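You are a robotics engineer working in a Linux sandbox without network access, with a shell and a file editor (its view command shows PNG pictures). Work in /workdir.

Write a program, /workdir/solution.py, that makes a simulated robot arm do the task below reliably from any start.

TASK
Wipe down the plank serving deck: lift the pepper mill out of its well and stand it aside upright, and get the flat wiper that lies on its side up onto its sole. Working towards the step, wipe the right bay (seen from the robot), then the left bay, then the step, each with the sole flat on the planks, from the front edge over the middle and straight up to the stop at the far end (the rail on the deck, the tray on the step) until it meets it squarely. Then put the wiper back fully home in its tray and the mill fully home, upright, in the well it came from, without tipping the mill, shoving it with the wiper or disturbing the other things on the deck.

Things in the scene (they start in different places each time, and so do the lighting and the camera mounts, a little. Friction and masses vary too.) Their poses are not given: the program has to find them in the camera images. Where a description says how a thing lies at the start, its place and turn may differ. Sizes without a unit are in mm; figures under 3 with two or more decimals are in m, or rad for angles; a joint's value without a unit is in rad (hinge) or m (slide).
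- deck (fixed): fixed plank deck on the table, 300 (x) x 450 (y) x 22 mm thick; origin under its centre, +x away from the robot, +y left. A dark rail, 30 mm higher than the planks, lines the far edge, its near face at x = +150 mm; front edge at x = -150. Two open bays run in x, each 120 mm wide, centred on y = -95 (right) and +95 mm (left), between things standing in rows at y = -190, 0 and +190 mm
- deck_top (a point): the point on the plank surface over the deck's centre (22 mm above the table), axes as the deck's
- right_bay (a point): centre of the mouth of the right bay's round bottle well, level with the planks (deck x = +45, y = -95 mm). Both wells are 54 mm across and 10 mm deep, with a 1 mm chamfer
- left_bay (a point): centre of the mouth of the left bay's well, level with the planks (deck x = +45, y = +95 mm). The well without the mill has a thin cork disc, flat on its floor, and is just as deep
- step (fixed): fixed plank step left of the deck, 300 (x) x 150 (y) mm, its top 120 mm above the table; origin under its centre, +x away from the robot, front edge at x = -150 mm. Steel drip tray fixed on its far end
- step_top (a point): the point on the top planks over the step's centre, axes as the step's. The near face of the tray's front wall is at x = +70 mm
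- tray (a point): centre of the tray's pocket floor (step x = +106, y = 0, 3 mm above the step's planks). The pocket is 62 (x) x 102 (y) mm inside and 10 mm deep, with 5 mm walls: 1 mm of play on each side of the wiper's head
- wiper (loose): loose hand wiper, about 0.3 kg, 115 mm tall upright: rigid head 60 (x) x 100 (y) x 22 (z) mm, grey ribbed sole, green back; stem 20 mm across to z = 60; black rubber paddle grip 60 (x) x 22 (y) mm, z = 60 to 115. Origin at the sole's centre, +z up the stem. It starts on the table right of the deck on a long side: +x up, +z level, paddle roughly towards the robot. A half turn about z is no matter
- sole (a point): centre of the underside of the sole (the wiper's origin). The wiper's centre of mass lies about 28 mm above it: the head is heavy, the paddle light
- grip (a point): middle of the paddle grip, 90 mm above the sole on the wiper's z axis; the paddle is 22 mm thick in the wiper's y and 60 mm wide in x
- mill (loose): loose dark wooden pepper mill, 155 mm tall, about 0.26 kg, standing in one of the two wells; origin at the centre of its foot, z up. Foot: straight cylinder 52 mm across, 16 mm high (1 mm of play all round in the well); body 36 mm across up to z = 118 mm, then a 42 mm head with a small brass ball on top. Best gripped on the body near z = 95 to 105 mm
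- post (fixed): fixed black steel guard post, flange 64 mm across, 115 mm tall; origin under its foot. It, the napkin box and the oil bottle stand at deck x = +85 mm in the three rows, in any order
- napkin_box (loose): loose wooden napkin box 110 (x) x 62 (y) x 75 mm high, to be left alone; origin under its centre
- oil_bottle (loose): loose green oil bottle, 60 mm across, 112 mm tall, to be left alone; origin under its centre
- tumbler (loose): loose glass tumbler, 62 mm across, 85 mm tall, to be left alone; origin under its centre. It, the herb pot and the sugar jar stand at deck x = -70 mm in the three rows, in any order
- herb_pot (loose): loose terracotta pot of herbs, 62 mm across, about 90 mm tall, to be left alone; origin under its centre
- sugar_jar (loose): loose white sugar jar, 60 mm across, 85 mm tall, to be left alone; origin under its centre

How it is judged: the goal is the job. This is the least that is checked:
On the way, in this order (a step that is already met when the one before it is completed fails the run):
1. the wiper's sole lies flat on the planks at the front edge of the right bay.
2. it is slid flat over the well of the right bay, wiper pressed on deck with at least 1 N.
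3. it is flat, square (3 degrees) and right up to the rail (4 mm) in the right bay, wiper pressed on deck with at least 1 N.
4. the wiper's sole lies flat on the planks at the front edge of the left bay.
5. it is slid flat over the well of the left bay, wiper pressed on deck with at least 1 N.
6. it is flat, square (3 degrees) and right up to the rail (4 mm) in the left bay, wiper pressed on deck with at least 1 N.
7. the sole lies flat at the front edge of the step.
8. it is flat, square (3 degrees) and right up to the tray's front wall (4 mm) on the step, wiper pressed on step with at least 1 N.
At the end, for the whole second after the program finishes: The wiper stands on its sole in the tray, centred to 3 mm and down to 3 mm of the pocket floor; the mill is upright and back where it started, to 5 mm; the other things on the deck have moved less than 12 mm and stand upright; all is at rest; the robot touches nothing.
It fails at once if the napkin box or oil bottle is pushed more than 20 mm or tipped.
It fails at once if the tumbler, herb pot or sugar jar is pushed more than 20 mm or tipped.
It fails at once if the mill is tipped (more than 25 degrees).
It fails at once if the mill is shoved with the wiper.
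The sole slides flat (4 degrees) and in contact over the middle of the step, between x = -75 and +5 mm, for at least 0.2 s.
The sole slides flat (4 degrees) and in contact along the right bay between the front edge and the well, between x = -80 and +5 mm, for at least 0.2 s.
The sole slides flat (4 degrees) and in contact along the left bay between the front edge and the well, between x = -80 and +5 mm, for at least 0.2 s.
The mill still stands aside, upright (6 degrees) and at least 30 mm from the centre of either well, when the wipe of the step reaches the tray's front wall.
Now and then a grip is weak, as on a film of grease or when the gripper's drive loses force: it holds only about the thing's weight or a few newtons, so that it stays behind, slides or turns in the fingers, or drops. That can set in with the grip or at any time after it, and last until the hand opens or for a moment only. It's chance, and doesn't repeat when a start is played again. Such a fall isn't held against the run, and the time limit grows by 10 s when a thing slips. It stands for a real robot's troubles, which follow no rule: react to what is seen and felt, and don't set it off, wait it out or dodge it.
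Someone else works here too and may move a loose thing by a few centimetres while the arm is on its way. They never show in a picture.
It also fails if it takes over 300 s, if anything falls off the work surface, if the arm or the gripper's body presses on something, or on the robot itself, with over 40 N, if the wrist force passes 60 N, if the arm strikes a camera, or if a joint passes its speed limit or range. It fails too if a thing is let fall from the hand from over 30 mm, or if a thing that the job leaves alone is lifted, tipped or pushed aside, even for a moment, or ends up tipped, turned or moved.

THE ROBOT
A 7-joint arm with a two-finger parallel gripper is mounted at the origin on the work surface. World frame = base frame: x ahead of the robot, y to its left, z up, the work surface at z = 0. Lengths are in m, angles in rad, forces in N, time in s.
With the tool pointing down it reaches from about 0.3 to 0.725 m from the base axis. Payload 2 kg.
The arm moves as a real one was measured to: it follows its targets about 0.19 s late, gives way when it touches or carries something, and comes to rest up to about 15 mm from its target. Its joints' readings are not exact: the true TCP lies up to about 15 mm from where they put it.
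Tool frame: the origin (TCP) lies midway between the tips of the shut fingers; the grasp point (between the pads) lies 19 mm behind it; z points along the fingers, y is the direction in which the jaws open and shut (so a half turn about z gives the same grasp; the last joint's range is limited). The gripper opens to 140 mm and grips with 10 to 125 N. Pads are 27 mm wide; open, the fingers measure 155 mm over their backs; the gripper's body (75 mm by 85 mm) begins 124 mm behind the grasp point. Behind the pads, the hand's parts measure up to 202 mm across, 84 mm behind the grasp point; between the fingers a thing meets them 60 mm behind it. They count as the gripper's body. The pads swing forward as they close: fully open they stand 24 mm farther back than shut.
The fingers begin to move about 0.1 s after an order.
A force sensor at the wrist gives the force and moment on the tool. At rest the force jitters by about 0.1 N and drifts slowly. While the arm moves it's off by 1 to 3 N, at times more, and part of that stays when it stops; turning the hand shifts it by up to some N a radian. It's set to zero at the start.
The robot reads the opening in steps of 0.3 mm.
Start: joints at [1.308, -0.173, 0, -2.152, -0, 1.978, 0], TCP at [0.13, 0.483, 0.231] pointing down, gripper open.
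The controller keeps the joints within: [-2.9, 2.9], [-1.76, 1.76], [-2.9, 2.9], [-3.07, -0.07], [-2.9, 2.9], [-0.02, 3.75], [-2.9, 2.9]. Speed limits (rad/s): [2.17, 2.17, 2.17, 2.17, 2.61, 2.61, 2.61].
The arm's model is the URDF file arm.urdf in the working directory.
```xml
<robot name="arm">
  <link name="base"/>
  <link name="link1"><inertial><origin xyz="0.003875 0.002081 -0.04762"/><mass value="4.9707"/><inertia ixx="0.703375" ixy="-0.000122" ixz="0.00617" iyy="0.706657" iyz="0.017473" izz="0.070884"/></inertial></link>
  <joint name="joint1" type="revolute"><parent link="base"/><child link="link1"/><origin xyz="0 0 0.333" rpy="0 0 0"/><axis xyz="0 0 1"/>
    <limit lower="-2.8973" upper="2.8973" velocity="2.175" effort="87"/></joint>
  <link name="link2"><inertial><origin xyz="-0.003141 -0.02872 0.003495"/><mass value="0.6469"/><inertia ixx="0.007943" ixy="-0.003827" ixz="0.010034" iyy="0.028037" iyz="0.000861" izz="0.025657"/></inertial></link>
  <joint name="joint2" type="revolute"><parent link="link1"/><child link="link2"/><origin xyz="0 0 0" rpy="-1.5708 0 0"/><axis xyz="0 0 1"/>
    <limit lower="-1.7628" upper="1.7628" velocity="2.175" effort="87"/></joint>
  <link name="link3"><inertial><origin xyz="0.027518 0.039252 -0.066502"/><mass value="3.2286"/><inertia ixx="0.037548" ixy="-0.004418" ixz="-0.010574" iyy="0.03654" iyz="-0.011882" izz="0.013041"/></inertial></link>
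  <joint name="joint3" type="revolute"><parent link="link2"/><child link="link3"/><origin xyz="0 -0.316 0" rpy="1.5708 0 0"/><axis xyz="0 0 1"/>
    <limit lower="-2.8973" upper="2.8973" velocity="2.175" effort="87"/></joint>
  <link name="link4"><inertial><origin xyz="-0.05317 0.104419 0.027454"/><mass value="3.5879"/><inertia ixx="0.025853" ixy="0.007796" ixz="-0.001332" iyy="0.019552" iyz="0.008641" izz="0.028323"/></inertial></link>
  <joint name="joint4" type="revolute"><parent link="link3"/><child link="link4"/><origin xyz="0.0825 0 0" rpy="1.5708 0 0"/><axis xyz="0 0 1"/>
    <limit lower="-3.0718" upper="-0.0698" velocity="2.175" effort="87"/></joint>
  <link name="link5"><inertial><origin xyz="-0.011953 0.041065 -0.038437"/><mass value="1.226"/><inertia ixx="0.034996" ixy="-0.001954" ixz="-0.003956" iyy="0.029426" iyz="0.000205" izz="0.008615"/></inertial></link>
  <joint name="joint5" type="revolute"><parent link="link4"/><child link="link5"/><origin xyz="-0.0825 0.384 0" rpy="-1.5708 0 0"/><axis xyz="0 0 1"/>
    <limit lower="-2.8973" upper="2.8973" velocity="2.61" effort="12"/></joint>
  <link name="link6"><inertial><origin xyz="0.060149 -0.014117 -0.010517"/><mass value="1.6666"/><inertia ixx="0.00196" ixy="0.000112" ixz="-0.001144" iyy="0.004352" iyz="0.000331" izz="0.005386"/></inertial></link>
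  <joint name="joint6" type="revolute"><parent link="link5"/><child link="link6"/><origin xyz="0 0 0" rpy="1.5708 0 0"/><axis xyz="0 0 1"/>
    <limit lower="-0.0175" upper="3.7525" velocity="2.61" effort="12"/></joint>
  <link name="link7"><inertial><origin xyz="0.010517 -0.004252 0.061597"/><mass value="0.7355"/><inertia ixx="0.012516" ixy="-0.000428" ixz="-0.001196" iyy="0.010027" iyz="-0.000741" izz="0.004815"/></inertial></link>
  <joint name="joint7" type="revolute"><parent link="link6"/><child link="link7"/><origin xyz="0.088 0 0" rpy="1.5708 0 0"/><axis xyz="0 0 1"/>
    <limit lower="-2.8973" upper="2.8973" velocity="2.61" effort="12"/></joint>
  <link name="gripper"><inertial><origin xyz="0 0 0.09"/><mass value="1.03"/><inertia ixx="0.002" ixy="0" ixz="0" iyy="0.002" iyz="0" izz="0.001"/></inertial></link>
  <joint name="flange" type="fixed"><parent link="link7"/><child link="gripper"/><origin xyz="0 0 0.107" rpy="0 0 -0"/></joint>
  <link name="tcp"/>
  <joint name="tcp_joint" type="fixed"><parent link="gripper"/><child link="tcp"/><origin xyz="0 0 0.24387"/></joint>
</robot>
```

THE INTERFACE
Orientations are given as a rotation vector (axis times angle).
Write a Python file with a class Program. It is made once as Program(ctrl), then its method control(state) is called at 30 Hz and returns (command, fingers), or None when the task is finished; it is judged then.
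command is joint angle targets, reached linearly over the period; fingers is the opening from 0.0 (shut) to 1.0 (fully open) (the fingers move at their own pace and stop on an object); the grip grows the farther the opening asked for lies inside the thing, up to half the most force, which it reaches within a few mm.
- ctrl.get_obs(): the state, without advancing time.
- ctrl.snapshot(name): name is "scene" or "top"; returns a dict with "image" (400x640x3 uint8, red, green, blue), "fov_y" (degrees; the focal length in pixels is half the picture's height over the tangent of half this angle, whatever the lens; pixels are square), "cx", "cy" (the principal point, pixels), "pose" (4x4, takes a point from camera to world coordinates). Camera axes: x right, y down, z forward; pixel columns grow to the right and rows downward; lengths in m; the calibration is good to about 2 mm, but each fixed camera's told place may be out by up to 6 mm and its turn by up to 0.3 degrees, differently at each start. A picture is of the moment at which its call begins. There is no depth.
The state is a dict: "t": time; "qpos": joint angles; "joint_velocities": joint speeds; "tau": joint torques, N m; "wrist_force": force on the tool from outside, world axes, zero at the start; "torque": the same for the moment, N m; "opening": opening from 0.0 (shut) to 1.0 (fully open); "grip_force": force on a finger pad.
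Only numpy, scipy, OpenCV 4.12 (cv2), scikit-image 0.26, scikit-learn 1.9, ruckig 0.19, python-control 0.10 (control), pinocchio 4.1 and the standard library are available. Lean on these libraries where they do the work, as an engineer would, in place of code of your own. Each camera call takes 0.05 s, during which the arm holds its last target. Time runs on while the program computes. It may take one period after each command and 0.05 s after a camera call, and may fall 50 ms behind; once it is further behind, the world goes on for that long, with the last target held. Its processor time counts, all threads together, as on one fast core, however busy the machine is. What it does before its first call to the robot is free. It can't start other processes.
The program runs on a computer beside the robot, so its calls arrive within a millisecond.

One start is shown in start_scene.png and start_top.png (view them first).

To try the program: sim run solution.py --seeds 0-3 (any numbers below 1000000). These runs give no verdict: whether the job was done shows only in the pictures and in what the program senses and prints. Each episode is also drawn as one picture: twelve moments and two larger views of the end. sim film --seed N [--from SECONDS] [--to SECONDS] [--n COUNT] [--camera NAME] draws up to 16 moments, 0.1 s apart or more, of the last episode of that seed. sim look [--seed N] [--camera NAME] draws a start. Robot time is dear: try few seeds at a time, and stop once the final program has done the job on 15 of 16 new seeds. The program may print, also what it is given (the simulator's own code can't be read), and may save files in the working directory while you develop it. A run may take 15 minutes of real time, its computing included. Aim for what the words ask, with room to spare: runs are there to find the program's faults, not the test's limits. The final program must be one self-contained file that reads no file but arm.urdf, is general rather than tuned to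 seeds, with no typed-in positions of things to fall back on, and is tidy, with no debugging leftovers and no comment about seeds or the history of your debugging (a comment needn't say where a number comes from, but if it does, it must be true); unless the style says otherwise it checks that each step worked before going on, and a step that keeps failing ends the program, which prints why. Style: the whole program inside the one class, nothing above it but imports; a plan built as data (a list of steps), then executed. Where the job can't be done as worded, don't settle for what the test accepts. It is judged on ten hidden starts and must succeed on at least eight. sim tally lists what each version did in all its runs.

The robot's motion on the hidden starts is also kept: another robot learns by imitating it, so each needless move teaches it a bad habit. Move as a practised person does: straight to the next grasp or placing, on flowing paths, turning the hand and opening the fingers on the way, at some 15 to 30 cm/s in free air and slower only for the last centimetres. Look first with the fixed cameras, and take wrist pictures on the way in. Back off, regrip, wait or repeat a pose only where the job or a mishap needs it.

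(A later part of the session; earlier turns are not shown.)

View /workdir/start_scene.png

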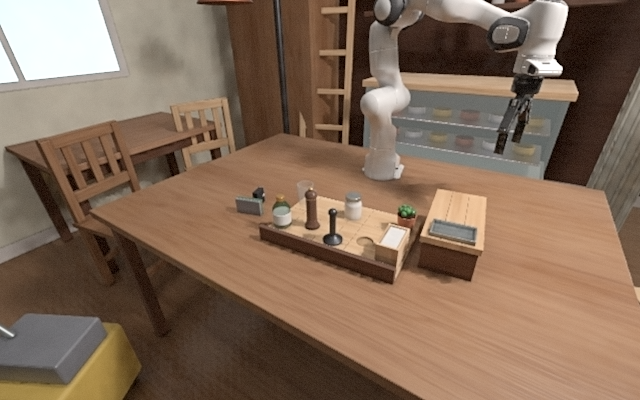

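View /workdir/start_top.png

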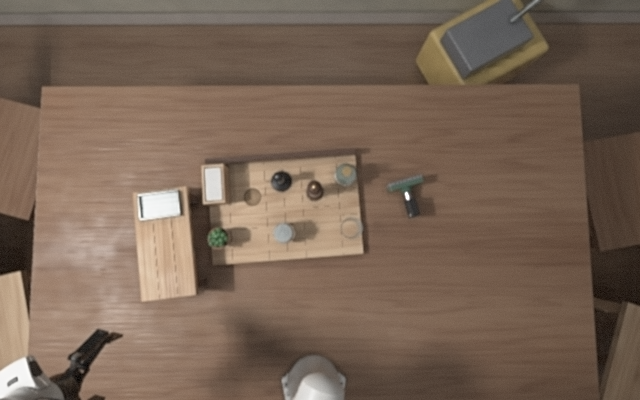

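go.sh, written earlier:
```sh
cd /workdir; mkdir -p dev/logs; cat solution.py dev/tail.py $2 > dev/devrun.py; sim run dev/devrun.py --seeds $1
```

```bash
cd /workdir && wc -l solution.py && sed -n 1,420p solution.py
```

```bash
cd /workdir && sed -n 420,900p solution.py
```

```bash
cd /workdir && sed -n 900,1400p solution.py; cat dev/tail.py dev/go.sh dev/plot.py; ls pics dev dev/logs; sim tally
```

```text
973 solution.py
from collections import deque
from itertools import product

import cv2
import numpy as np
import pinocchio as pin


class Program:
    """Wipes the serving deck and the step, then puts the wiper and the mill back.

    The plan is a list of steps. Each step is a generator that queues waypoints and
    yields once per control period, while the servo follows the waypoints.
    Poses are 4x4 matrices. The hand's frame is the tool's, moved to the grasp point.
    """

    class Mishap(Exception):
        """A step did not work out."""

    TRIES = 5

    # Sizes (m) and weights (N) of the things and the gripper.
    DECK_TOP, STEP_TOP, RAIL_TOP, ROWS_TOP = 0.022, 0.120, 0.052, 0.137
    FRONT, RAIL, TRAY_WALL = -0.150, 0.150, 0.070
    WELL_X, BAY_Y, TRAY_X, TRAY_FLOOR, POCKET_DEPTH = 0.045, 0.095, 0.106, 0.123, 0.010
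    HALF_HEAD, FOOT_RADIUS = np.array([0.030, 0.050]), 0.026
    THICKNESS = {"mill": 0.036, "wiper": 0.022}
    GRIP_HEIGHT = {"mill": 0.098, "wiper": 0.085}
    WEIGHT = {"mill": 2.55, "wiper": 2.95, None: 0.0}
    FULL_OPENING, GRASP_BACK, FLANGE_BACK = 0.140, 0.019, 0.225

    # The strokes: fixture, y of the lane, height of the planks, x of the stop.
    STROKES = (("deck", -BAY_Y, DECK_TOP, RAIL),
               ("deck", BAY_Y, DECK_TOP, RAIL),
               ("step", 0.0, STEP_TOP, TRAY_WALL))

    # Margins (m): opening beyond a thing, closing inside it, grasp point above what the hand passes.
    SLACK, SQUEEZE, HEADROOM = 0.038, 0.012, 0.065

    # Speeds (m/s, rad/s) and forces (N).
    FAST, STEADY, WIPE, CREEP, TURN = 0.28, 0.18, 0.14, 0.02, 1.0
    JOINT_SPEED = np.array([1.0, 1.0, 1.0, 1.0, 1.4, 1.4, 1.4])
    CONTACT, NUDGE, PRESSURE, KNOCK, FIRM = 3.5, 4.0, 5.0, 15.0, 30.0

    # A model of how the arm answers its targets, fitted to logged motion.
    JOINT_STIFFNESS = np.array([40.0, 30.0, 50.0, 25.0, 35.0, 25.0, 10.0])
    JOINT_DAMPING = np.array([5.6, 7.4, 6.9, 6.2, 3.7, 2.6, 1.5])
    FLANGE_STIFFNESS = np.repeat([400.0, 15.0], 3)
    FLANGE_DAMPING = np.repeat([36.0, 1.8], 3)
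    ROTOR_INERTIA = np.array([0.2, 0.2, 0.12, 0.11, 0.10, 0.04, 0.04])
    FRICTION = np.array([0.65, 1.0, 0.62, 0.93, 0.87, 0.58, 0.4])
    TORQUE_BIAS = np.array([-0.2, -1.0, -0.2, 0.42, 0.06, 0.0, 0.02])
    DELAY = 0.098

    # The route is sampled every TICK and smoothed over BLEND (s).
    TICK, BLEND = 1 / 60, 0.40

    # The estimate: errors of each camera and of the joints, then planar corrections to poses.
    PART = {"top": slice(0, 6), "scene": slice(6, 12), "hand": slice(12, 19),
            "deck": slice(19, 22), "step": slice(22, 25), "thing": slice(25, 28)}
    SPREAD = np.r_[[0.003] * 12, [0.005] * 7, [0.01, 0.01, 0.1] * 3]

    # The picture channel each thing stands out in, and the least score that counts as seeing it.
    CHANNEL = {"mill": "dark", "wiper": "cool"}
    CONVINCING = {"mill": 0.2, "wiper": 0.22, "fixture": 0.25}

    DOWN = np.diag([1.0, -1.0, -1.0, 1.0])
    DOWNWARD = np.array([0.0, 0.0, -1.0])

    def __init__(self, ctrl):
        cv2.setNumThreads(1)
        self.ctrl = ctrl
        self.state = None

        self.model = pin.buildModelFromUrdf("arm.urdf")
        self.model.armature[:] = self.ROTOR_INERTIA
        self.model.gravity.setZero()
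        tcp = self.model.frames[self.model.getFrameId("tcp")]
        placement = tcp.placement * pin.SE3(self.pose(z=-self.GRASP_BACK))
        self.grasp_frame = self.model.addFrame(pin.Frame("grasp", tcp.parentJoint, placement, pin.OP_FRAME))
        self.data = self.model.createData()

        # What is known of the scene.
        self.solids = {
            "wiper": [self.box((-0.03, 0.03), (-0.05, 0.05), (0.003, 0.022)),
                      self.lathe((0.010, 0.022), (0.010, 0.060)),
                      self.box((-0.03, 0.03), (-0.011, 0.011), (0.060, 0.115))],
            "mill": [self.lathe((0.026, 0), (0.026, 0.016), (0.018, 0.030)),
                     self.lathe((0.018, 0.016), (0.018, 0.118)),
                     self.lathe((0.018, 0.118), (0.021, 0.128), (0.012, 0.142))]}
        self.estimate, self.covariance = np.zeros(len(self.SPREAD)), np.diag(self.SPREAD ** 2)
        self.anchor, self.where, self.mill_lane = {}, {}, None

        # The grip: opening asked for, thing held, its pose in the hand, and what was felt on gripping.
        self.width, self.held, self.in_hand = self.FULL_OPENING, None, None
        self.gap, self.unloaded, self.weakened = None, 0.0, False

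        # The route and the servo.
        self.route, self.leader, self.leader_q, self.trail = deque(), None, None, None
        self.clock = self.moved = self.served = self.lookahead = self.load = 0.0
        self.soft, self.feeling = np.zeros((3, 3)), False
        self.push, self.push_now, self.push_trim, self.tare = np.zeros((4, 3))
        self.torque_trim = np.zeros(7)
        self.recent_forces = deque([0.0], maxlen=3)

        self.attempt = 0
        self.task = self.execute(self.plan())

    # ------------------------------------------------------------------ plan

    def plan(self):
        """Rows of: what to do, the thing it needs in the hand, the action, its arguments."""
        right_bay, left_bay, step = self.STROKES
        return [
            ("survey the table", None, self.survey, ()),
            ("stand the mill aside", "mill", self.stand_mill_aside, ()),
            ("get the wiper onto its sole", "wiper", self.stand_wiper_up, ()),
            ("wipe the right bay", "wiper", self.wipe, right_bay),
            ("wipe the left bay", "wiper", self.wipe, left_bay),
            ("wipe the step", "wiper", self.wipe, step),
            ("put the wiper in its tray", "wiper", self.stow_wiper, ()),
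            ("put the mill in its well", "mill", self.return_mill, ()),
        ]

    def execute(self, plan):
        for what, thing, action, arguments in plan:
            for attempt in range(self.TRIES):
                self.attempt = attempt
                try:
                    if thing and attempt:
                        yield from self.recover(thing)
                    if thing and self.held != thing:
                        yield from self.take(thing)
                    yield from action(*arguments)
                    break
                except self.Mishap as mishap:
                    print(f"{self.now:.1f} s, trying to {what}: {mishap}.")
                    self.halt()
                    yield
            else:
                print(f"Stopped: could not {what} in {self.TRIES} tries.")
                return
        print(f"Done after {self.now:.1f} s.")

    def control(self, state):
        self.state = state
        if self.leader is None:
            self.halt()
        try:
            next(self.task)
        except StopIteration:
            return None
        return self.servo(), self.width / self.FULL_OPENING

    # ----------------------------------------------------------------- steps

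    def survey(self):
        """Find the deck, the step, the mill, the wiper and the true place of the fingers."""
        self.estimate, self.covariance = np.zeros(len(self.SPREAD)), np.diag(self.SPREAD ** 2)
        shots = [self.shoot("top"), self.shoot("scene")]
        around, turns = self.pose(0.5), np.radians(np.arange(-15, 16, 3))
        for (name, slab, _, _), span in zip(self.fixture_marks("top"), ((0.2, 0.3), (0.15, 0.1))):
            mark = (name, slab, "plank", lambda p: p[:, 2] >= 0)
            self.anchor[name], score = self.search(shots[:1], mark, around, around, span, 0.008, turns)
            if score < self.CONVINCING["fixture"]:
                raise self.Mishap(f"the {name} is not in sight")
            around = self.pose(*self.apply(self.anchor[name], (0, 0.35, 0)))
        if self.refine([(shot, self.fixture_marks(shot["name"])) for shot in shots], (7, 5, 3, 1.5)) < 0.5:
            raise self.Mishap("the two cameras disagree about the deck and the step")
        self.refine([(shot, self.finger_marks(shot)) for shot in shots], (8, 6, 4, 2.5, 1.5))

        def darkness(lane):
            body = self.apply(self.well(lane), self.lathe((0.008, 0.05), (0.008, 0.10)))
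            return sum(self.sample(shot["dark"], self.project(shot, body)[None]).mean() for shot in shots)

        self.mill_lane = max((-self.BAY_Y, self.BAY_Y), key=darkness)
        self.where["mill"] = self.well(self.mill_lane)
        right_of_deck = self.frame("deck") @ self.pose(0.05, -0.40, self.HALF_HEAD[0], pitch=-np.pi / 2)
        self.where["wiper"], score = self.locate(shots[:1], "wiper", right_of_deck, (0.15, 0.15), 0.7)
        if score < self.CONVINCING["wiper"]:
            raise self.Mishap("the wiper is not in sight")
        yield
        self.halt()

    def stand_mill_aside(self):
        """Lift the mill over the rail and stand it on the table just behind."""
        spot = self.mill_aside()
        self.queue_hop(spot)
        self.carry(self.pose(z=0.008) @ spot, self.STEADY)
        yield from self.touch(spot, self.DOWNWARD, 0.03)
        yield from self.release()

    def stand_wiper_up(self):
        """Swing the wiper upright on the way to the mouth of the right bay, and stand it there."""
        if self.held_from_above():
            return
        deck = self.frame("deck")
        spot = deck @ self.pose(self.FRONT + self.HALF_HEAD[0], -self.BAY_Y, self.DECK_TOP)
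        _, y, z = self.relative("deck", self.hand())[:3, 3]
        beside_deck = y < -0.28
        height = (self.DECK_TOP if beside_deck else self.ROWS_TOP) + 0.025
        hand_height = height + self.GRIP_HEIGHT["wiper"]
        if beside_deck:
            nearly_upright = self.hand_for(deck @ self.pose(pitch=-0.45))
            self.go(self.pose(z=0.025) @ self.hand(), self.STEADY)
            self.go(self.placed(nearly_upright, self.apply(deck, (self.FRONT - 0.045, -0.295, hand_height))), self.FAST)
        else:
            self.go(self.pose(z=hand_height - z) @ self.hand(), self.STEADY)
        entry = deck @ self.pose(self.FRONT - 0.012, -self.BAY_Y, height)
        self.carry(entry, self.FAST)
        while len(self.route) > 1 or np.linalg.norm((self.hand_for(entry) - self.hand())[:3, 3]) > 0.14:
            yield from self.wait()
        if (yield from self.shifted_in_fingers()):
            self.route.clear()
            self.carry(entry, self.STEADY)
        self.carry(spot @ self.pose(z=0.010), self.STEADY)
        if abs((yield from self.touch(spot, self.DOWNWARD, 0.02))) > 0.012:
            raise self.Mishap("the wiper has slid in the fingers")
        yield from self.release()

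    def wipe(self, name, lane, height, stop):
        """One stroke, pressed on the planks, from the front edge up to the stop."""
        yield from self.get_wiper_upright()
        base = self.frame(name)
        start = base @ self.pose(self.FRONT + self.HALF_HEAD[0] - 0.002, lane, height)
        end = base @ self.pose(stop - self.HALF_HEAD[0], lane, height)
        if not self.carried_at(start):
            self.queue_transfer(start)
            if abs((yield from self.touch(start, self.DOWNWARD, 0.03))) > 0.004:
                raise self.Mishap("the wiper has slid in the fingers")
        self.press(base, (None, None, -self.PRESSURE))
        self.carry(end @ self.pose(-0.012), self.WIPE)
        loads = []
        while self.route:
            yield from self.wait()
            loads.append(self.felt()[2])
            if self.weakened:
                raise self.Mishap("the grip has gone weak")
            if abs(self.carried()[2, 3] - height) > 0.006:
                raise self.Mishap("the sole is no longer flat on the planks")
        if np.median(loads) < self.PRESSURE / 2:
            raise self.Mishap("the sole was not pressed on the planks")
        if abs((yield from self.touch(end, base[:3, 0], 0.016))) > 0.007:
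            raise self.Mishap("the wiper has turned in the fingers")
        self.press(base, (self.PRESSURE, None, -self.PRESSURE))
        yield from self.wait(0.25)
        if self.weakened or not self.carried_at(end):
            raise self.Mishap("the wiper gave way at the stop")
        self.press()

    def stow_wiper(self):
        """From the tray's front wall, which tells where the pocket is, lift the wiper in."""
        yield from self.get_wiper_upright()
        step = self.frame("step")
        at_wall = step @ self.pose(self.TRAY_WALL - self.HALF_HEAD[0], 0, self.STEP_TOP)
        if not self.carried_at(at_wall):
            self.queue_transfer(at_wall @ self.pose(-0.02))
            yield from self.touch(at_wall @ self.pose(-0.02), self.DOWNWARD, 0.03)
            yield from self.touch(at_wall, step[:3, 0], 0.02)
        home = step @ self.pose(self.TRAY_X, 0, self.TRAY_FLOOR)
        self.carry(at_wall @ self.pose(-0.004, 0, 0.027), self.STEADY)
        side = -1 if self.attempt % 2 else 1
        yield from self.seat(home, self.HALF_HEAD * (1, side), 0.075, -0.045 * side, 0.004 + 0.001 * self.attempt)
        yield from self.release()
        yield from self.check_home("wiper", home)

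    def return_mill(self):
        home = self.well(self.mill_lane)
        self.queue_hop(home)
        yield from self.seat(home, (-self.FOOT_RADIUS, 0.0), -0.10, 0.0, 0.004 + 0.002 * self.attempt)
        yield from self.release()
        self.go(self.risen(), self.FAST)
        yield from self.arrive()
        yield from self.check_home("mill", home)

    # ---------------------------------------------------------------- places

    def well(self, lane):
        return self.frame("deck") @ self.pose(self.WELL_X, lane, self.DECK_TOP - self.POCKET_DEPTH)

    def mill_aside(self):
        return self.frame("deck") @ self.pose(self.RAIL + 0.068, self.mill_lane)

    def surface_under(self, point):
        """The height of the step, deck or table under a point."""
        for name, half_width, height in (("step", 0.075, self.STEP_TOP), ("deck", 0.225, self.DECK_TOP)):
            x, y, _ = self.apply(np.linalg.inv(self.frame(name)), point)
            if abs(x) < -self.FRONT and abs(y) < half_width:
                return height
        return 0.0

    def top_of(self, thing):
        return max(self.apply(self.where[thing], solid)[:, 2].max() for solid in self.solids[thing])

    def risen(self):
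        """The hand's pose straight above where it is, clear of whatever stands around it."""
        hand = self.hand()
        tops = [self.top_of(thing) for thing, place in self.where.items()
                if np.linalg.norm((place - hand)[:2, 3]) < 0.12]
        return self.pose(z=max(0.0, max([self.ROWS_TOP] + tops) + self.HEADROOM - hand[2, 3])) @ hand

    def grasp_for(self, thing):
        """The hand's pose for gripping a thing as it now stands or lies.

        A lying wiper is taken with the hand well tilted, so that the wrist can turn it upright.
        Standing things are taken with the slight tilt that suits the arm's reach.
        """
        place, deck = self.where[thing], self.frame("deck")
        centre = self.apply(place, (0, 0, self.GRIP_HEIGHT[thing]))
        if thing == "mill":
            heading, tilt = deck[:3, 0], 0.2
        elif place[2, 2] > 0.7:
            heading, tilt = place[:3, 0] * np.sign(place[:3, 0] @ deck[:3, 0]), 1.2 * (deck[0, 3] - 0.5)
        else:
            heading, tilt = -place[:3, 2], 0.58
            centre[2] += 0.004
        return self.pose(*centre, np.arctan2(heading[1], heading[0]), -tilt) @ self.DOWN

    def refuge(self):
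        """The nearest flat place to put the carried thing down."""
        if self.held == "mill":
            deck, x = self.frame("deck"), self.relative("deck", self.carried())[0, 3]
            options = [self.mill_aside(), deck @ self.pose(min(x, self.RAIL - 0.04), self.mill_lane, self.DECK_TOP)]
        else:
            options = []
            for name, lane, height, stop in self.STROKES:
                x = np.clip(self.relative(name, self.carried())[0, 3], self.FRONT + self.HALF_HEAD[0], stop - 0.055)
                options.append(self.frame(name) @ self.pose(x, lane, height))
        return min(options, key=lambda spot: np.linalg.norm((spot - self.carried())[:3, 3]))

    # -------------------------------------------------------------- gripping

    def take(self, thing):
        """Reach for a thing, watching on the way in case it is moved, and grip it."""
        def distance():
            return np.linalg.norm((self.grasp_for(thing) - self.hand())[:3, 3])

        if distance() < 0.02:
            self.go(self.grasp_for(thing), self.STEADY)
        else:
            self.go(self.risen(), self.FAST)
            while self.route:
                yield from self.wait()
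            self.width = self.THICKNESS[thing] + self.SLACK
            cruise = max(self.top_of(thing), self.ROWS_TOP) + self.HEADROOM
            self.queue_approach(thing, cruise, 3)
            last_look = self.top_of(thing) + self.HEADROOM + 0.012 - self.grasp_for(thing)[2, 3]
            close = False
            while not close:
                next_look = self.now + 0.4
                while self.now < next_look and distance() > last_look:
                    yield from self.wait()
                close = distance() <= last_look + 0.03
                legs = 3 if (yield from self.watch(thing)) else len(self.route)
                if legs > len(self.route):
                    self.halt()
                    cruise, close = max(self.hand()[2, 3], self.top_of(thing) + self.HEADROOM), False
                self.queue_approach(thing, cruise, legs)
        yield from self.arrive(0.12)
        yield from self.grip(thing)

    def queue_approach(self, thing, cruise, legs):
        """Make the route the last few of three legs: over the thing, down around it, onto the grasp."""
        grasp = self.grasp_for(thing)
        self.route.clear()
        for height, speed in ((cruise - grasp[2, 3], self.FAST), (0.015, self.STEADY), (0.0, 0.08))[3 - legs:]:
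            self.go(self.pose(z=height) @ grasp, speed)

    def watch(self, thing):
        """Take one picture on the way in and tell whether the thing has been moved.

        While the mill stands in its well, the picture serves to place the fingers instead.
        """
        place = self.where[thing]
        shot = yield from self.glance("scene" if thing == "mill" else "top")
        if thing == "mill" and np.linalg.norm((place - self.well(self.mill_lane))[:3, 3]) < 0.005:
            self.refine([(shot, self.finger_marks(shot))], (3, 2, 1.5))
            self.where[thing] = self.well(self.mill_lane)
            return False
        found, score = self.locate([shot], thing, place, (0.07, 0.07), 0.0 if thing == "mill" else 0.42)
        in_view = min(self.share_in_view(shot, thing, pose) for pose in (place, found))
        if score < self.CONVINCING[thing] or in_view < 0.6:
            return False
        if np.linalg.norm((found - place)[:2, 3]) < 0.009:
            # The arm knows where it stood the mill better than the camera does.
            self.where[thing] = place if thing == "mill" else found
            return False
        if score < 1.1 * self.locate([shot], thing, place, (0.005, 0.005))[1]:
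            return False
        print(f"{self.now:.1f} s: the {thing} has been moved.")
        self.where[thing] = found
        return True

    def grip(self, thing):
        self.width = self.THICKNESS[thing] - self.SQUEEZE
        self.unloaded = self.tare[2]
        deadline = self.now + 0.6
        while self.state["grip_force"] < self.FIRM and self.now < deadline:
            yield
        yield
        self.gap, force = self.opening(), self.state["grip_force"]
        if abs(self.gap - self.THICKNESS[thing]) > 0.005 or force < self.FIRM:
            raise self.Mishap(f"the fingers closed to {self.gap * 1000:.0f} mm with {force:.0f} N")
        # The pads centre and square the thing; its place along them stays as it was seen.
        place = np.linalg.inv(self.hand()) @ self.where[thing]
        up, side = place[:3, 2] * (1, 0, 1), np.array([0.0, -1.0, 0.0])
        up /= np.linalg.norm(up)
        self.in_hand = np.eye(4)
        self.in_hand[:3] = np.c_[np.cross(side, up), side, up, place[:3, 3] * (1, 0, 1)]
        self.held, self.weakened = thing, False
        self.tare[2] = self.unloaded - self.WEIGHT[thing]

    def release(self):
        thing, self.held = self.held, None
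        self.where[thing] = self.carried()
        self.width = self.THICKNESS[thing] + self.SLACK
        self.tare[2] = self.unloaded
        self.press()
        yield from self.wait(0.15)
```

```text

    def held_from_above(self):
        return self.carried()[2, 2] > 0.9 and self.hand()[2, 2] < -0.9

    def get_wiper_upright(self):
        """If the wiper had to be picked up lying again, stand it up and take it from above."""
        if not self.held_from_above():
            yield from self.stand_wiper_up()
            yield from self.take("wiper")

    def shifted_in_fingers(self):
        """See whether the wiper has swung or slid in the fingers, and if so note how it now hangs."""
        shot = yield from self.glance("scene")
        hand = self.frame("hand", q=shot["q"])
        between_pads, place = hand @ self.pose(roll=np.pi / 2), hand @ self.in_hand
        _, as_gripped = self.locate([shot], "wiper", place, (0.005, 0.005), 0.0, between_pads)
        found, score = self.locate([shot], "wiper", place, (0.025, 0.025), 1.6, between_pads)
        if score < max(self.CONVINCING["wiper"], 1.25 * as_gripped):
            return False
        print(f"{self.now:.1f} s: the wiper has shifted in the fingers.")
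        self.in_hand = np.linalg.inv(hand) @ found
        return True

    # -------------------------------------------------- carrying and placing

    def queue_hop(self, spot):
        """Queue the mill's carry straight up and then across, clear of the rail, to above a spot."""
        x, y, _ = self.relative("deck", self.carried())[:3, 3]
        corners = [self.carried()[:2, 3], spot[:2, 3]]
        if abs(y - self.mill_lane) > 0.03 and x > self.RAIL:
            corners.insert(1, self.apply(self.frame("deck"), (self.RAIL + 0.03, self.mill_lane, 0))[:2])
        for corner in corners:
            self.carry(self.placed(spot, (*corner, self.RAIL_TOP + 0.026)), self.STEADY)

    def queue_transfer(self, spot):
        """Queue the upright wiper's carry to just over a spot, low along the bays and round the rows."""
        deck, here = self.frame("deck"), self.carried()
        x, y, z = self.relative("deck", here)[:3, 3]
        there = self.relative("deck", spot)[:3, 3]
        height = max(z, there[2]) + 0.022
        self.carry(self.placed(here, self.apply(deck, (x - 0.004, y, max(z, self.DECK_TOP) + 0.016))), self.STEADY)
        if self.surface_under(here[:3, 3]) == self.STEP_TOP or abs(y - there[1]) < 0.015:
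            corners = [there[:2]]
        elif there[2] > self.RAIL_TOP:
            corners, height = [(min(x, -0.09), y), there[:2]], height + 0.008
        else:
            corners = [(min(x, self.FRONT - 0.008), y), (self.FRONT - 0.008, there[1])]
        for corner in corners:
            self.carry(self.placed(spot, self.apply(deck, (*corner, height))), self.FAST)
        self.carry(self.pose(z=0.008) @ spot, self.STEADY)

    def touch(self, place, direction, beyond):
        """Run the queued legs, then creep on until the carried thing meets what is at a place.

        Gives how far short of the place that was felt, and corrects the hold by as much.
        """
        self.carry(self.pose(*direction * beyond) @ place, self.CREEP)
        free = deque([-self.state["wrist_force"] @ direction], maxlen=9)
        while True:
            yield from self.wait()
            short = (place - self.carried())[:3, 3] @ direction
            resistance = -self.state["wrist_force"] @ direction
            if len(self.route) <= 1 and short < 0.025:
                self.feeling = True
                if resistance - np.median(free) > self.CONTACT:
                    break
            if len(self.route) > 1 or short > 0.006:
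                free.append(resistance)
            if self.arrived():
                raise self.Mishap(f"the {self.held} met nothing")
        self.in_hand[:3, 3] += self.hand()[:3, :3].T @ direction * short
        self.halt(self.hand_for(place))
        return short

    def seat(self, home, toe, pitch, roll, margin):
        """Dip the carried thing's toe into its pocket, slide it up to the wall, and level it as it sinks."""
        def offset():
            return (np.linalg.inv(home) @ self.carried())[:3, 3]

        forward = np.sign(toe)
        leaning = self.pose(*toe) @ self.pose(pitch=pitch, roll=roll) @ self.pose(*np.negative(toe))
        short = home @ self.pose(*-margin * forward)
        for height, speed in ((0.011, self.STEADY), (0.003, self.WIPE), (-0.008, self.CREEP)):
            self.carry(short @ self.pose(z=self.POCKET_DEPTH + height) @ leaning, speed)
        while len(self.route) > 1 or offset()[2] > self.POCKET_DEPTH + 0.012:
            yield from self.wait()
        self.feeling = True
        while self.felt()[2] < self.CONTACT and not self.arrived():
            yield from self.wait()

        dipped = self.pose(z=offset()[2] - leaning[2, 3]) @ leaning
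        self.halt(self.hand_for(short @ dipped))
        self.press(home, (*self.NUDGE * forward, -self.NUDGE))
        self.carry(home @ dipped, self.CREEP)
        deadline = self.now + 2.5
        while offset()[2] > 0.0065:
            if self.now > deadline or np.abs(offset()[:2]).max() > margin + 0.006:
                raise self.Mishap(f"the {self.held} sticks on the rim")
            yield from self.wait()

        self.route.clear()
        self.press(home, (0.0, 0.0, -self.PRESSURE))
        self.carry(home @ self.pose(*offset()[:2] - 0.001 * forward), 2 * self.CREEP)
        deadline = self.now + 2.5
        while not (self.arrived(0.1) and abs(offset()[2]) < 0.0035 and self.felt()[2] > self.CONTACT):
            if self.now > deadline:
                raise self.Mishap(f"the {self.held} does not settle on the floor of its pocket")
            yield from self.wait()

    def check_home(self, thing, home):
        """Check by eye that a thing just let go of stands down in its pocket, not up on the rim."""
        shot = yield from self.glance("scene")
        upright_plane = home @ self.pose(pitch=np.pi / 2)
        found, score = self.locate([shot], thing, home, (0.02, 0.02), 0.0, upright_plane, above=0.018)
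        _, aside, up = (np.linalg.inv(home) @ found)[:3, 3]
        if score < self.CONVINCING[thing] or up > 0.0045 or abs(aside) > 0.010:
            raise self.Mishap(f"the {thing} does not look fully home")

    # -------------------------------------------------------------- recovery

    def recover(self, thing):
        """After a mishap: put down what is still held, let go, and find the thing afresh."""
        if self.held and not self.hand_empty():
            self.gap = None
            yield from self.put_down()
        if self.held:
            yield from self.release()
        elif self.gap and abs(self.opening() - self.THICKNESS[thing]) < 0.003:
            # The grip was only too weak: the thing is still between the fingers.
            self.width = self.THICKNESS[thing] + self.SLACK
            yield from self.wait(0.3)
            return
        self.width = self.THICKNESS[thing] + self.SLACK
        yield from self.wait(0.3)
        yield from self.find(thing)

    def put_down(self):
        """Bring the carried thing to rest on the nearest flat place."""
        yield from self.wait(0.5)
        spot = self.refuge()
        over_spot = np.linalg.norm((spot - self.carried())[:2, 3]) < 0.03
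        supported = self.tare[2] > self.unloaded - 1.0
        if over_spot and supported and self.carried()[2, 3] < spot[2, 3] + 0.028:
            return
        if self.held == "wiper":
            self.queue_transfer(spot)
        elif np.linalg.norm((spot - self.carried())[:2, 3]) > 0.005:
            self.queue_hop(spot)
        yield from self.touch(spot, self.DOWNWARD, 0.04)

    def find(self, thing):
        """Swing the arm out of the cameras' way and search for a thing near its last known place."""
        last = self.where[thing]
        bearing = np.arctan2(last[1, 3], last[0, 3])
        bearing += -0.75 if -0.4 < bearing < 0.3 else 0.75
        self.go(self.risen(), self.FAST)
        self.go(self.pose(0.45 * np.cos(bearing), 0.45 * np.sin(bearing), 0.30) @ self.DOWN, self.FAST)
        yield from self.arrive()
        if thing == "mill":
            shots = [self.shoot("top"), self.shoot("scene")]
            in_bay = self.frame("deck") @ self.pose(0, self.mill_lane, self.DECK_TOP)
            sightings = [self.locate(shots, thing, in_bay, (0.12, 0.035)),
                         self.locate(shots, thing, self.mill_aside() @ self.pose(0.025), (0.055, 0.12))]
        else:
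            shots, sightings = [self.shoot("top")], []
            for posture in (self.pose(), self.pose(z=self.HALF_HEAD[0], pitch=-np.pi / 2)):
                found = last
                for span in (0.12, 0.03):
                    guess = self.pose(*found[:2, 3], self.surface_under(self.apply(found, (0, 0, 0.03)))) @ posture
                    found, score = self.locate(shots, thing, guess, (span, span), np.pi)
                sightings.append((found, score))
        found, score = max(sightings, key=lambda sighting: sighting[1])
        if score < self.CONVINCING[thing]:
            raise self.Mishap(f"the {thing} is nowhere to be seen in a posture it can be taken in")
        well = self.well(self.mill_lane)
        self.where[thing] = well if thing == "mill" and np.linalg.norm((found - well)[:2, 3]) < 0.004 else found
        yield
        self.halt()

    # --------------------------------------------------------------- sensing

    @property
    def now(self):
        return self.state["t"]

    def hand(self):
        return self.frame("hand", q=self.state["qpos"])

    def carried(self):
        return self.hand() @ self.in_hand

    def carried_at(self, place):
        error = np.linalg.inv(place) @ self.carried()
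        return np.linalg.norm(error[:3, 3]) < 0.007 and np.linalg.norm(pin.log3(error[:3, :3])) < 0.035

    def hand_for(self, place):
        return place @ np.linalg.inv(self.in_hand)

    def opening(self):
        return self.state["opening"] * self.FULL_OPENING

    def hand_empty(self):
        return self.opening() < self.width + 0.003

    def felt(self):
        """The force on the hand, less the weight carried and the sensor's drift."""
        return self.state["wrist_force"] - self.tare

    def wait(self, seconds=0.0):
        """Let at least one period pass, on guard against knocks and a failing grip."""
        until = self.now + seconds
        while True:
            yield
            self.recent_forces.append(np.linalg.norm(self.felt()))
            if min(self.recent_forces) > self.KNOCK:
                raise self.Mishap("the hand ran into something")
            if np.linalg.norm(self.forward(self.leader_q)[:3, 3] - self.leader[:3]) > 0.02:
                raise self.Mishap("the way leads out of reach")
            if self.held:
                self.weakened |= self.state["grip_force"] < self.FIRM
                if self.hand_empty() or (self.gap and abs(self.opening() - self.gap) > 0.002):
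                    raise self.Mishap(f"the {self.held} is slipping out of the fingers")
            if self.now >= until:
                return

    # ---------------------------------------------------------------- motion

    def go(self, hand, speed):
        self.route.append((self.coordinates(hand), speed))

    def carry(self, place, speed):
        self.go(self.hand_for(place), speed)

    def arrived(self, early=0.0):
        return not self.route and self.now > self.moved + self.BLEND - early

    def arrive(self, early=0.0):
        while not self.arrived(early):
            yield from self.wait()

    def halt(self, hand=None):
        """Drop the route and hold the given pose, or else the present one without pressing."""
        offset = self.estimate[self.PART["hand"]]
        self.route.clear()
        if hand is None:
            hand, self.leader_q = self.hand(), self.state["qpos"] + offset
            self.press()
        for _ in range(4):
            self.leader_q = self.inverse(hand, self.leader_q)
        self.leader = self.coordinates(hand)
        self.trail = deque([self.leader_q - offset] * 40, maxlen=40)
        self.clock, self.moved = self.now + self.DELAY, self.now - self.BLEND

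    def press(self, frame=None, forces=(None, None, None)):
        """Control the force, not the position, along those axes of a frame that are given one."""
        axes = np.eye(3) if frame is None else frame[:3, :3]
        self.soft = axes @ np.diag([float(force is not None) for force in forces]) @ axes.T
        self.push = axes @ [force or 0.0 for force in forces]
        self.feeling = frame is not None

    def lead(self):
        """Run a leading point along the route; the arm follows a smoothed trail of it."""
        while self.clock < self.now + self.DELAY + 2 * self.TICK:
            self.clock += self.TICK
            goal, speed = self.route[0] if self.route else (self.leader, self.FAST)
            rest = goal - self.leader
            share = self.TICK / max(np.linalg.norm(rest[:3]) / speed, np.linalg.norm(rest[3:]) / self.TURN, self.TICK)
            step = self.inverse(self.pose(*self.leader + share * rest) @ self.DOWN, self.leader_q) - self.leader_q
            excess = max(1.0, np.abs(step / self.JOINT_SPEED).max() / self.TICK)
            self.leader = self.leader + share / excess * rest
            self.leader_q = self.leader_q + step / excess
            self.trail.append(self.leader_q - self.estimate[self.PART["hand"]])
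            if self.route:
                self.moved = self.clock
                if share / excess > 0.999:
                    self.route.popleft()

    def reference(self, time):
        age = time - self.clock + np.arange(len(self.trail))[::-1] * self.TICK
        weights = np.sin(np.pi * np.clip(age / self.BLEND, 0, 1)) ** 3
        return weights @ np.array(self.trail) / weights.sum()

    def servo(self):
        """Joint targets that make the soft, late arm follow the reference and press as asked."""
        self.lead()
        dt, self.served = min(self.now - self.served, 0.1), self.now
        before, ahead, after = (self.reference(self.now + self.DELAY + k * 2 * self.TICK) for k in (-1, 0, 1))
        velocity = (after - before) / (4 * self.TICK)
        acceleration = (after - 2 * ahead + before) / (2 * self.TICK) ** 2

        q = self.state["qpos"]
        jacobian = self.jacobian(q)
        flange = jacobian.copy()
        flange[:3] += pin.skew(self.FLANGE_BACK * self.forward(q)[:3, 2]) @ jacobian[3:]
        stiffness = np.diag(self.JOINT_STIFFNESS) + flange.T * self.FLANGE_STIFFNESS @ flange
        damping = np.diag(self.JOINT_DAMPING) + flange.T * self.FLANGE_DAMPING @ flange

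        # Position feedback, except along the axes that press.
        error = self.reference(self.now) - q
        give = np.linalg.solve(jacobian @ jacobian.T + 1e-4 * np.eye(6), jacobian).T[:, :3]
        error -= give @ self.soft @ jacobian[:3] @ error
        self.torque_trim += np.clip(2.0 * stiffness @ error, -2.0, 2.0) * dt
        self.torque_trim = np.clip(self.torque_trim, -1.2 * self.FRICTION, 1.2 * self.FRICTION)

        # Force feedback along the axes that press; across them, the drag is made up for.
        if not self.feeling:
            self.tare += (self.state["wrist_force"] - self.tare) * dt / 0.3
        self.load += (self.WEIGHT[self.held] - self.load) * dt / 0.15
        self.push_now += (self.push - self.push_now) * dt / 0.1
        drag = np.clip(-0.8 * self.felt(), -4.0, 4.0) * self.soft.any()
        self.push_trim += (3.0 * self.soft @ (self.push_now + self.felt())
                           + 7.0 * (np.eye(3) - self.soft) @ (drag - self.push_trim)) * dt
        self.push_trim = np.clip(self.push_trim, -8.0, 8.0)

        torque = (pin.rnea(self.model, self.data, ahead, velocity, acceleration) + damping @ velocity
                  + 0.85 * self.FRICTION * np.tanh(velocity / 0.008 + error / 0.003)
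                  + self.TORQUE_BIAS + self.torque_trim
                  + jacobian[:3].T @ (self.push_now + self.push_trim + (0, 0, self.load)))
        return ahead + self.lookahead * velocity + 0.5 * error + np.linalg.solve(stiffness, torque)

    # ------------------------------------------------------------ kinematics

    @staticmethod
    def pose(x=0.0, y=0.0, z=0.0, yaw=0.0, pitch=0.0, roll=0.0):
        result = np.eye(4)
        result[:3, :3] = pin.rpy.rpyToMatrix(float(roll), float(pitch), float(yaw))
        result[:3, 3] = x, y, z
        return result

    @classmethod
    def coordinates(cls, hand):
        """The arguments of pose() that give a hand's pose, counted from pointing down."""
        return np.r_[hand[:3, 3], pin.rpy.matrixToRpy((hand @ cls.DOWN)[:3, :3].copy())[::-1]]

    @staticmethod
    def placed(pose, position):
        """A pose with the same turn at another position."""
        result = pose.copy()
        result[:3, 3] = position
        return result

    @staticmethod
    def apply(pose, points):
        return np.asarray(points) @ pose[:3, :3].T + pose[:3, 3]

    def relative(self, name, pose):
        return np.linalg.inv(self.frame(name)) @ pose

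    def forward(self, q):
        pin.framesForwardKinematics(self.model, self.data, q)
        return self.data.oMf[self.grasp_frame].homogeneous.copy()

    def jacobian(self, q):
        return pin.computeFrameJacobian(self.model, self.data, q, self.grasp_frame, pin.LOCAL_WORLD_ALIGNED).copy()

    def inverse(self, hand, q):
        """One damped Newton step to a pose; the spare freedom keeps the elbow upright."""
        now = self.forward(q)
        error = np.r_[hand[:3, 3] - now[:3, 3], pin.log3(hand[:3, :3] @ now[:3, :3].T)]
        jacobian = self.jacobian(q)
        posture = -0.03 * q * (np.arange(7) == 2)
        step = posture + jacobian.T @ np.linalg.solve(jacobian @ jacobian.T + 1e-5 * np.eye(6), error - jacobian @ posture)
        return np.clip(q + step, self.model.lowerPositionLimit + 0.05, self.model.upperPositionLimit - 0.05)

    # ---------------------------------------------------------------- vision

    @staticmethod
    def box(x, y, z):
        return np.array(list(product(x, y, z)), float)

    @staticmethod
    def lathe(*rings):
        angle = np.linspace(0, 2 * np.pi, 16, endpoint=False)
        return np.vstack([np.c_[r * np.cos(angle), r * np.sin(angle), np.full(16, z)] for r, z in rings])

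    def fixture_marks(self, camera):
        """Marks are rows of: frame, convex solids, the channel they stand out in, a filter on their outline."""
        deck = self.box((-0.15, 0.15), (-0.225, 0.225), (0, self.DECK_TOP))
        step = self.box((-0.15, 0.15), (-0.075, 0.075), (self.STEP_TOP - 0.02, self.STEP_TOP))
        rail = self.box((self.RAIL, self.RAIL + 0.001), (-0.225, 0.225), (self.DECK_TOP, self.RAIL_TOP))
        marks = [("deck", [deck], "light", lambda p: (p[:, 2] > self.DECK_TOP - 1e-4) & (p[:, 0] < 0.149)),
                 ("step", [step], "light", lambda p: (p[:, 2] > self.STEP_TOP - 1e-4) | (camera == "scene"))]
        if camera == "scene":
            marks.append(("deck", [rail], "dark", lambda p: (p[:, 2] > self.RAIL_TOP - 1e-4) & (abs(p[:, 1]) < 0.22)))
        return marks

    def finger_marks(self, shot):
        half = shot["opening"] * self.FULL_OPENING / 2
        tip = self.GRASP_BACK - 0.1 * (1 - np.sqrt(1 - (half / 0.1 - 0.049) ** 2))
        pads = [self.box((-0.0135, 0.0135), (side * half, side * (half + 0.007)), (tip - 0.05, tip)) for side in (-1, 1)]
        return [("hand", pads, "dark", lambda p: p[:, 2] > tip - 0.03)]

    def glance(self, name):
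        """Take a picture on the move. The target is held meanwhile, so it is first set further ahead."""
        self.lookahead = 0.025
        yield
        self.lookahead = 0.0
        return self.shoot(name)

    def shoot(self, name):
        """A picture, with the arm's state at its moment and channels in which the things stand out."""
        state = self.ctrl.get_obs()
        shot = dict(self.ctrl.snapshot(name), name=name, q=state["qpos"], opening=state["opening"])
        self.state = self.ctrl.get_obs()
        image = cv2.GaussianBlur(shot["image"].astype(np.float32), (0, 0), 0.6)
        grey = cv2.cvtColor(image, cv2.COLOR_RGB2GRAY)
        level = grey[150:350:4, 150:500:4].mean()
        red, green, blue = cv2.split(cv2.log(image + 4))
        shot.update(focal=len(image) / 2 / np.tan(np.radians(shot["fov_y"]) / 2),
                    light=grey / level, dark=-grey / level, cool=2.5 * (image[..., 1] - image[..., 0]) / level,
                    plank=cv2.blur(10 * green - 6 * red - 4 * blue, (3, 3)))
        return shot

    def frame(self, name, estimate=None, q=None):
        part = (self.estimate if estimate is None else estimate)[self.PART[name]]
        if name == "hand":
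            return self.forward(q + part)
        motion = self.pose(part[0], part[1], 0, part[2])
        if name == "thing":
            plane, place = self.anchor[name]
            return plane @ motion @ np.linalg.inv(plane) @ place
        return self.anchor[name] @ motion

    def project(self, shot, points, estimate=None):
        error = (self.estimate if estimate is None else estimate)[self.PART[shot["name"]]]
        seen = (points - shot["pose"][:3, 3] - error[:3]) @ (pin.exp3(error[3:]) @ shot["pose"][:3, :3])
        return seen[..., :2] / seen[..., 2:] * shot["focal"] + (shot["cx"], shot["cy"])

    @staticmethod
    def sample(channel, pixels):
        return cv2.remap(channel, pixels.astype(np.float32), None, cv2.INTER_LINEAR, borderMode=cv2.BORDER_REPLICATE)

    def outline(self, shot, place, solids, count):
        """Points on the silhouette of a union of convex solids, and its outward normals in the picture."""
        hulls = []
        for solid in solids:
            pixels = self.project(shot, self.apply(place, solid)).astype(np.float32)
            order = cv2.convexHull(pixels, returnPoints=False).ravel()
            hulls.append((solid[np.r_[order, order[0]]], pixels[np.r_[order, order[0]]]))
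        spacing = sum(cv2.arcLength(pixels, False) for _, pixels in hulls) / count
        points, normals = [], []
        for corners, pixels in hulls:
            sides = np.diff(pixels, axis=0)
            lengths = np.linalg.norm(sides, axis=1) + 1e-9
            along = np.r_[0, np.cumsum(lengths)]
            at = np.arange(spacing / 2, along[-1], spacing)
            for distance, k in zip(at, np.searchsorted(along, at) - 1):
                share = (distance - along[k]) / lengths[k]
                pixel = tuple(map(float, pixels[k] + share * sides[k]))
                if all(other is pixels or cv2.pointPolygonTest(other, pixel, True) < -1.5 for _, other in hulls):
                    points.append(corners[k] + share * (corners[k + 1] - corners[k]))
                    normals.append((sides[k, 1] / lengths[k], -sides[k, 0] / lengths[k]))
        return np.reshape(points, (-1, 3)), np.reshape(normals, (-1, 2))

    def in_view(self, shot, points):
        """Which points are in the picture, and hidden neither by the arm nor by the rows on the deck."""
        hand = self.frame("hand", q=shot["q"])
        joints = [self.data.oMi[i].translation.copy() for i in (2, 4, 5, 7)]
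        balls = np.vstack([
            np.c_[np.linspace(joints[:-1], joints[1:], 6).reshape(-1, 3), np.full(18, 0.07)],
            np.c_[self.apply(hand, self.box([0], [0], (-0.38, -0.26, -0.2, -0.14))), (0.06, 0.065, 0.05, 0.05)],
            np.c_[self.apply(self.frame("deck"), self.box((-0.07, 0.085), (-0.19, 0, 0.19), (0.05, 0.095))),
                  np.full(12, 0.036)]])
        rays, centres = points - shot["pose"][:3, 3], balls[:, :3] - shot["pose"][:3, 3]
        reach = np.linalg.norm(rays, axis=1, keepdims=True)
        along = rays / reach @ centres.T
        hidden = (along < reach) & ((centres ** 2).sum(1) - along ** 2 < balls[:, 3] ** 2)
        pixels = self.project(shot, points)
        return ~hidden.any(1) & (pixels > 4).all(1) & (pixels < np.subtract(shot["light"].shape[::-1], 5)).all(1)

    def share_in_view(self, shot, thing, place):
        points, _ = self.outline(shot, place, self.solids[thing], 48)
        return self.in_view(shot, self.apply(place, points)).mean()

    def search(self, shots, mark, plane, place, span, pitch, turns):
        """Try a grid of shifts and turns in a plane; give the pose whose outline has most contrast."""
        _, solids, channel, wanted = mark
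        grid = [np.arange(-round(half / pitch), round(half / pitch) + 1) * pitch for half in span]
        shifts = self.box(*grid, [0]) @ plane[:3, :3].T
        best = (place, -np.inf)
        for turn in turns:
```

```text
        for turn in turns:
            turned = plane @ self.pose(yaw=turn) @ np.linalg.inv(plane) @ place
            scores = 0.0
            for shot in shots:
                points, normals = self.outline(shot, turned, solids, 50 if len(turns) > 1 else 100)
                keep = wanted(points)
                pixels = self.project(shot, self.apply(turned, points[keep]) + shifts[:, None])
                probe = normals[keep] * pitch / 0.0027
                contrast = self.sample(shot[channel], pixels - probe) - self.sample(shot[channel], pixels + probe)
                scores += np.tanh(np.maximum(contrast, 0) / 0.6).mean(1) / len(shots)
            if scores.max() > best[1]:
                best = (self.pose(*shifts[scores.argmax()]) @ turned, scores.max())
        return best

    def refine(self, sightings, windows):
        """Kalman update of the estimate from the edges near the marks; gives the share of them that fit."""
        groups = []
        for shot, marks in sightings:
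            for name, solids, channel, wanted in marks:
                place = self.frame(name, q=shot["q"])
                points, normals = self.outline(shot, place, solids, 110)
                keep = wanted(points) & self.in_view(shot, self.apply(place, points))
                if keep.sum() < 5:
                    continue
                points = points[keep]
                pixels = self.project(shot, self.apply(place, points))
                slope = np.zeros(pixels.shape + self.estimate.shape)
                for i in np.r_[self.PART[shot["name"]], self.PART[name]]:
                    nudged = self.estimate + 1e-5 * (np.arange(len(self.estimate)) == i)
                    moved = self.project(shot, self.apply(self.frame(name, nudged, shot["q"]), points), nudged)
                    slope[..., i] = (moved - pixels) / 1e-5
                groups.append((shot[channel], pixels, normals[keep], slope))
        if not groups:
            return 0.0
        design = np.vstack([np.einsum("ni,nij->nj", normals, slope) for _, _, normals, slope in groups])
        prior, change = np.linalg.inv(self.covariance), np.zeros_like(self.estimate)
        for window in windows:
            across = np.arange(-window - 0.5, window + 0.6, 0.5)
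            profile = np.vstack([
                self.sample(channel, (pixels + slope @ change)[:, None] + normals[:, None] * across[:, None])
                for channel, pixels, normals, slope in groups])
            drop = profile[:, :-2] - profile[:, 2:]
            peak = np.clip(drop.argmax(1), 1, drop.shape[1] - 2)
            left, mid, right = np.take_along_axis(drop, peak[:, None] + (-1, 0, 1), 1).T
            found = design @ change + across[peak + 1] + 0.25 * (left - right) / np.minimum(left - 2 * mid + right, -1e-6)
            trust = (peak == drop.argmax(1)) * np.clip((mid - 0.02) / 0.05, 0, 1)
            for _ in range(4):
                weight = trust / (1 + ((found - design @ change) / (window / 3)) ** 2)
                information = prior + design.T * weight @ design
                change = np.linalg.solve(information, design.T @ (weight * found))
        self.estimate = self.estimate + change
        self.covariance = np.linalg.inv(information)
        return np.mean(trust * (np.abs(found - design @ change) < 1.0))

    def locate(self, shots, thing, place, span, turn=0.0, plane=None, above=0.0):
        """A loose thing's pose and its score, sought around a guess in a plane that is level unless given.

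        Only the part of its outline above the given height on the thing counts.
        """
        mark = ("thing", self.solids[thing], self.CHANNEL[thing], lambda p: p[:, 2] >= above)
        if plane is None:
            plane = self.placed(self.frame("deck"), self.apply(place, (0, 0, 0.04)))
        turns = np.linspace(-turn, turn, 2 * round(turn / 0.14) + 1)
        found, score = self.search(shots, mark, plane, place, span, 0.005, turns)
        # Only the thing's own pose is refined here: the rest of the estimate is pinned, then restored.
        kept = self.estimate, self.covariance
        self.anchor["thing"] = (found @ np.linalg.inv(place) @ plane, found)
        spread = 1e-3 * self.SPREAD
        spread[self.PART["thing"]] = self.SPREAD[self.PART["thing"]]
        self.covariance = np.diag(spread ** 2)
        self.refine([(shot, [mark]) for shot in shots], (3, 2, 1.5))
        found = self.frame("thing")
        self.estimate, self.covariance = kept
        return found, score


import pickle as _pk, time as _tm
_Base = Program
class Program(_Base):
    def __init__(s, ctrl):
        s.rec=[];s.pics=[];s.ev=[];s.stepname='';s.notes=[];s.t0=0
        super().__init__(ctrl)
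    def plan(s):
        def wrap(w,a):
            def f(*args):
                s.stepname=w;s.t0=s.now;s.ev.append((s.now,w));yield from a(*args)
            return f
        return [(w,t,wrap(w,a),g) for w,t,a,g in super().plan()]
    def shoot(s,name):
        st=s.ctrl.get_obs();r=super().shoot(name)
        s.pics.append(dict(st=st,shot={k:r[k] for k in('image','pose','fov_y','cx','cy')},name=name,est=s.estimate.copy(),cov=s.covariance.copy(),anchor=dict(s.anchor),held=s.held,in_hand=None if s.in_hand is None else s.in_hand.copy(),where={k:v.copy() for k,v in s.where.items()},step=s.stepname));return r
    def touch(s,*a):
        r=yield from super().touch(*a);s.notes.append(f'{r*1e3:+.1f}');return r
    def seat(s,home,*a):
        yield from super().seat(home,*a);s.notes.append('seat'+str(((np.linalg.inv(home)@s.carried())[:3,3]*1e3).round(1)))
    def find(s,th):
        yield from super().find(th);w=s.relative('deck',s.where[th]);print('   found',th,(w[:3,3]*1e3).round(),'up',w[2,2].round(2),'z-axis',w[:2,2].round(2),'x-axis',w[:2,0].round(2))
    def control(s,st):
        c=_tm.process_time()
        try: r=super().control(st)
        except Exception:
            import traceback;traceback.print_exc();r=None
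        c=_tm.process_time()-c
        if r is None:
            s.shoot('scene');name=f"r{s.frame('deck')[0,3]*1e3:.0f}_{s.frame('deck')[1,3]*1e3:.0f}"
            _pk.dump(dict(rec=s.rec,pics=s.pics,ev=s.ev,anchor=s.anchor,est=s.estimate),open(f"dev/logs/{name}.pkl",'wb'));print(name,*s.notes,'| min grip',min([r['st']['grip_force'] for r in s.rec if r['car'] is not None]+[99]).__round__(1))
        else: s.rec.append(dict(st=s.state,cmd=r[0],f=r[1],ref=s.reference(s.now),felt=s.felt(),car=s.carried() if s.held else None,held=s.held,cpu=c,trim=s.torque_trim.copy(),hand=s.hand(),soft=s.soft.any()))
        return r
cd /workdir; mkdir -p dev/logs; cat solution.py dev/tail.py $2 > dev/devrun.py; sim run dev/devrun.py --seeds $1
import sys,pickle,numpy as np,pinocchio as pin,matplotlib;matplotlib.use('Agg');import matplotlib.pyplot as plt
sys.path.insert(0,'/workdir/dev');from kin import fk
d=pickle.load(open(f'/workdir/dev/logs/{sys.argv[1]}.pkl','rb'));R=d['rec']
if len(sys.argv)>2:R=[r for r in R if float(sys.argv[2])<=r['st']['t']<=float(sys.argv[3])]
t=np.array([r['st']['t'] for r in R]);A=np.array([fk(r['st']['qpos']) for r in R]);B=np.array([fk(r['ref']) for r in R])
g=lambda k:np.array([r['st'][k] for r in R])
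H=np.array([r['hand'][:3,3] for r in R])
P=[('err mm',(A-B)[:,:3,3]*1000),('rot deg',np.degrees([pin.log3(a[:3,:3]@b[:3,:3].T) for a,b in zip(A,B)])),('force',g('wrist_force')),('torque',g('torque')),('open mm/grip',np.c_[g('opening')*140,g('grip_force')]),('speed',np.linalg.norm(np.gradient(H,t,axis=0),axis=1)),('car z',[r['car'][2,3]*1000 if r['car'] is not None else np.nan for r in R]),('trim',[r['trim'] for r in R])]
fig,ax=plt.subplots(len(P),1,figsize=(22,18),sharex=True)
for a,(n,c) in zip(ax,P):
    a.plot(t,c);a.grid();a.set_ylabel(n)
    for e in d['ev']:
        if t[0]<=e[0]<=t[-1]:a.axvline(e[0],c='k',lw=.5)
plt.tight_layout();plt.savefig('/tmp/a.png',dpi=80)
print('cpu',np.sort([r['cpu'] for r in R])[::-1][:6].round(3))
dev:
a1.py
a2.py
a3.py
a4.py
a5.py
cov.py
data
devrun.py
est.py
extra.py
go.sh
grab.py
id0.pkl
idrun.py
kin.py
logs
lsim.py
plot.py
t1.py
t10.py
t11.py
t12.py
t13.py
t2.py
t3.py
t4.py
t5.py
t6.py
t7.py
t8.py
t9.py
tail.py
vis.py

dev/logs:
r439_-82.pkl
r444_-12.pkl
r449_24.pkl
r455_82.pkl
r464_126.pkl
r476_-37.pkl
r482_81.pkl
r483_103.pkl
r501_-30.pkl
r501_-31.pkl
r509_-50.pkl
r509_-51.pkl
r511_81.pkl
r517_87.pkl
r532_25.pkl
r533_25.pkl
r549_-43.pkl

pics:
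film_25_0.png
film_26_0.png
film_30_0.png
film_30_1.png
film_30_2.png
film_30_3.png
film_36_2.png
film_36_3.png
film_36_4.png
film_36_5.png
film_36_6.png
film_36_7.png
film_42_10.png
film_42_11.png
film_42_12.png
film_42_13.png
film_42_8.png
film_42_9.png
look_1.png
look_2.png
part_0_0.png
part_1_2.png
part_2_4.png
version 1, dev/grab.py: 24 runs, on seeds 0-23; peak wrist force 0 N, highest fall 0 mm, largest shift of a thing to be left alone 0 mm
version 2, dev/idrun.py: 1 runs, on seeds 0; peak wrist force 17 N, highest fall 0 mm, largest shift of a thing to be left alone 0 mm
version 3, dev/devrun.py: 1 runs, on seeds 0; peak wrist force 8 N, highest fall 0 mm, largest shift of a thing to be left alone 30 mm
version 4, dev/devrun.py: 4 runs, on seeds 0-3; peak wrist force 20 N, highest fall 1 mm, largest shift of a thing to be left alone 175 mm
version 5, dev/devrun.py: 6 runs, on seeds 2-7; peak wrist force 10 N, highest fall 0 mm, largest shift of a thing to be left alone 1 mm
version 6, dev/devrun.py: 6 runs, on seeds 8-13; peak wrist force 9 N, highest fall 0 mm, largest shift of a thing to be left alone 1 mm
The program as it stands hasn't run.
```

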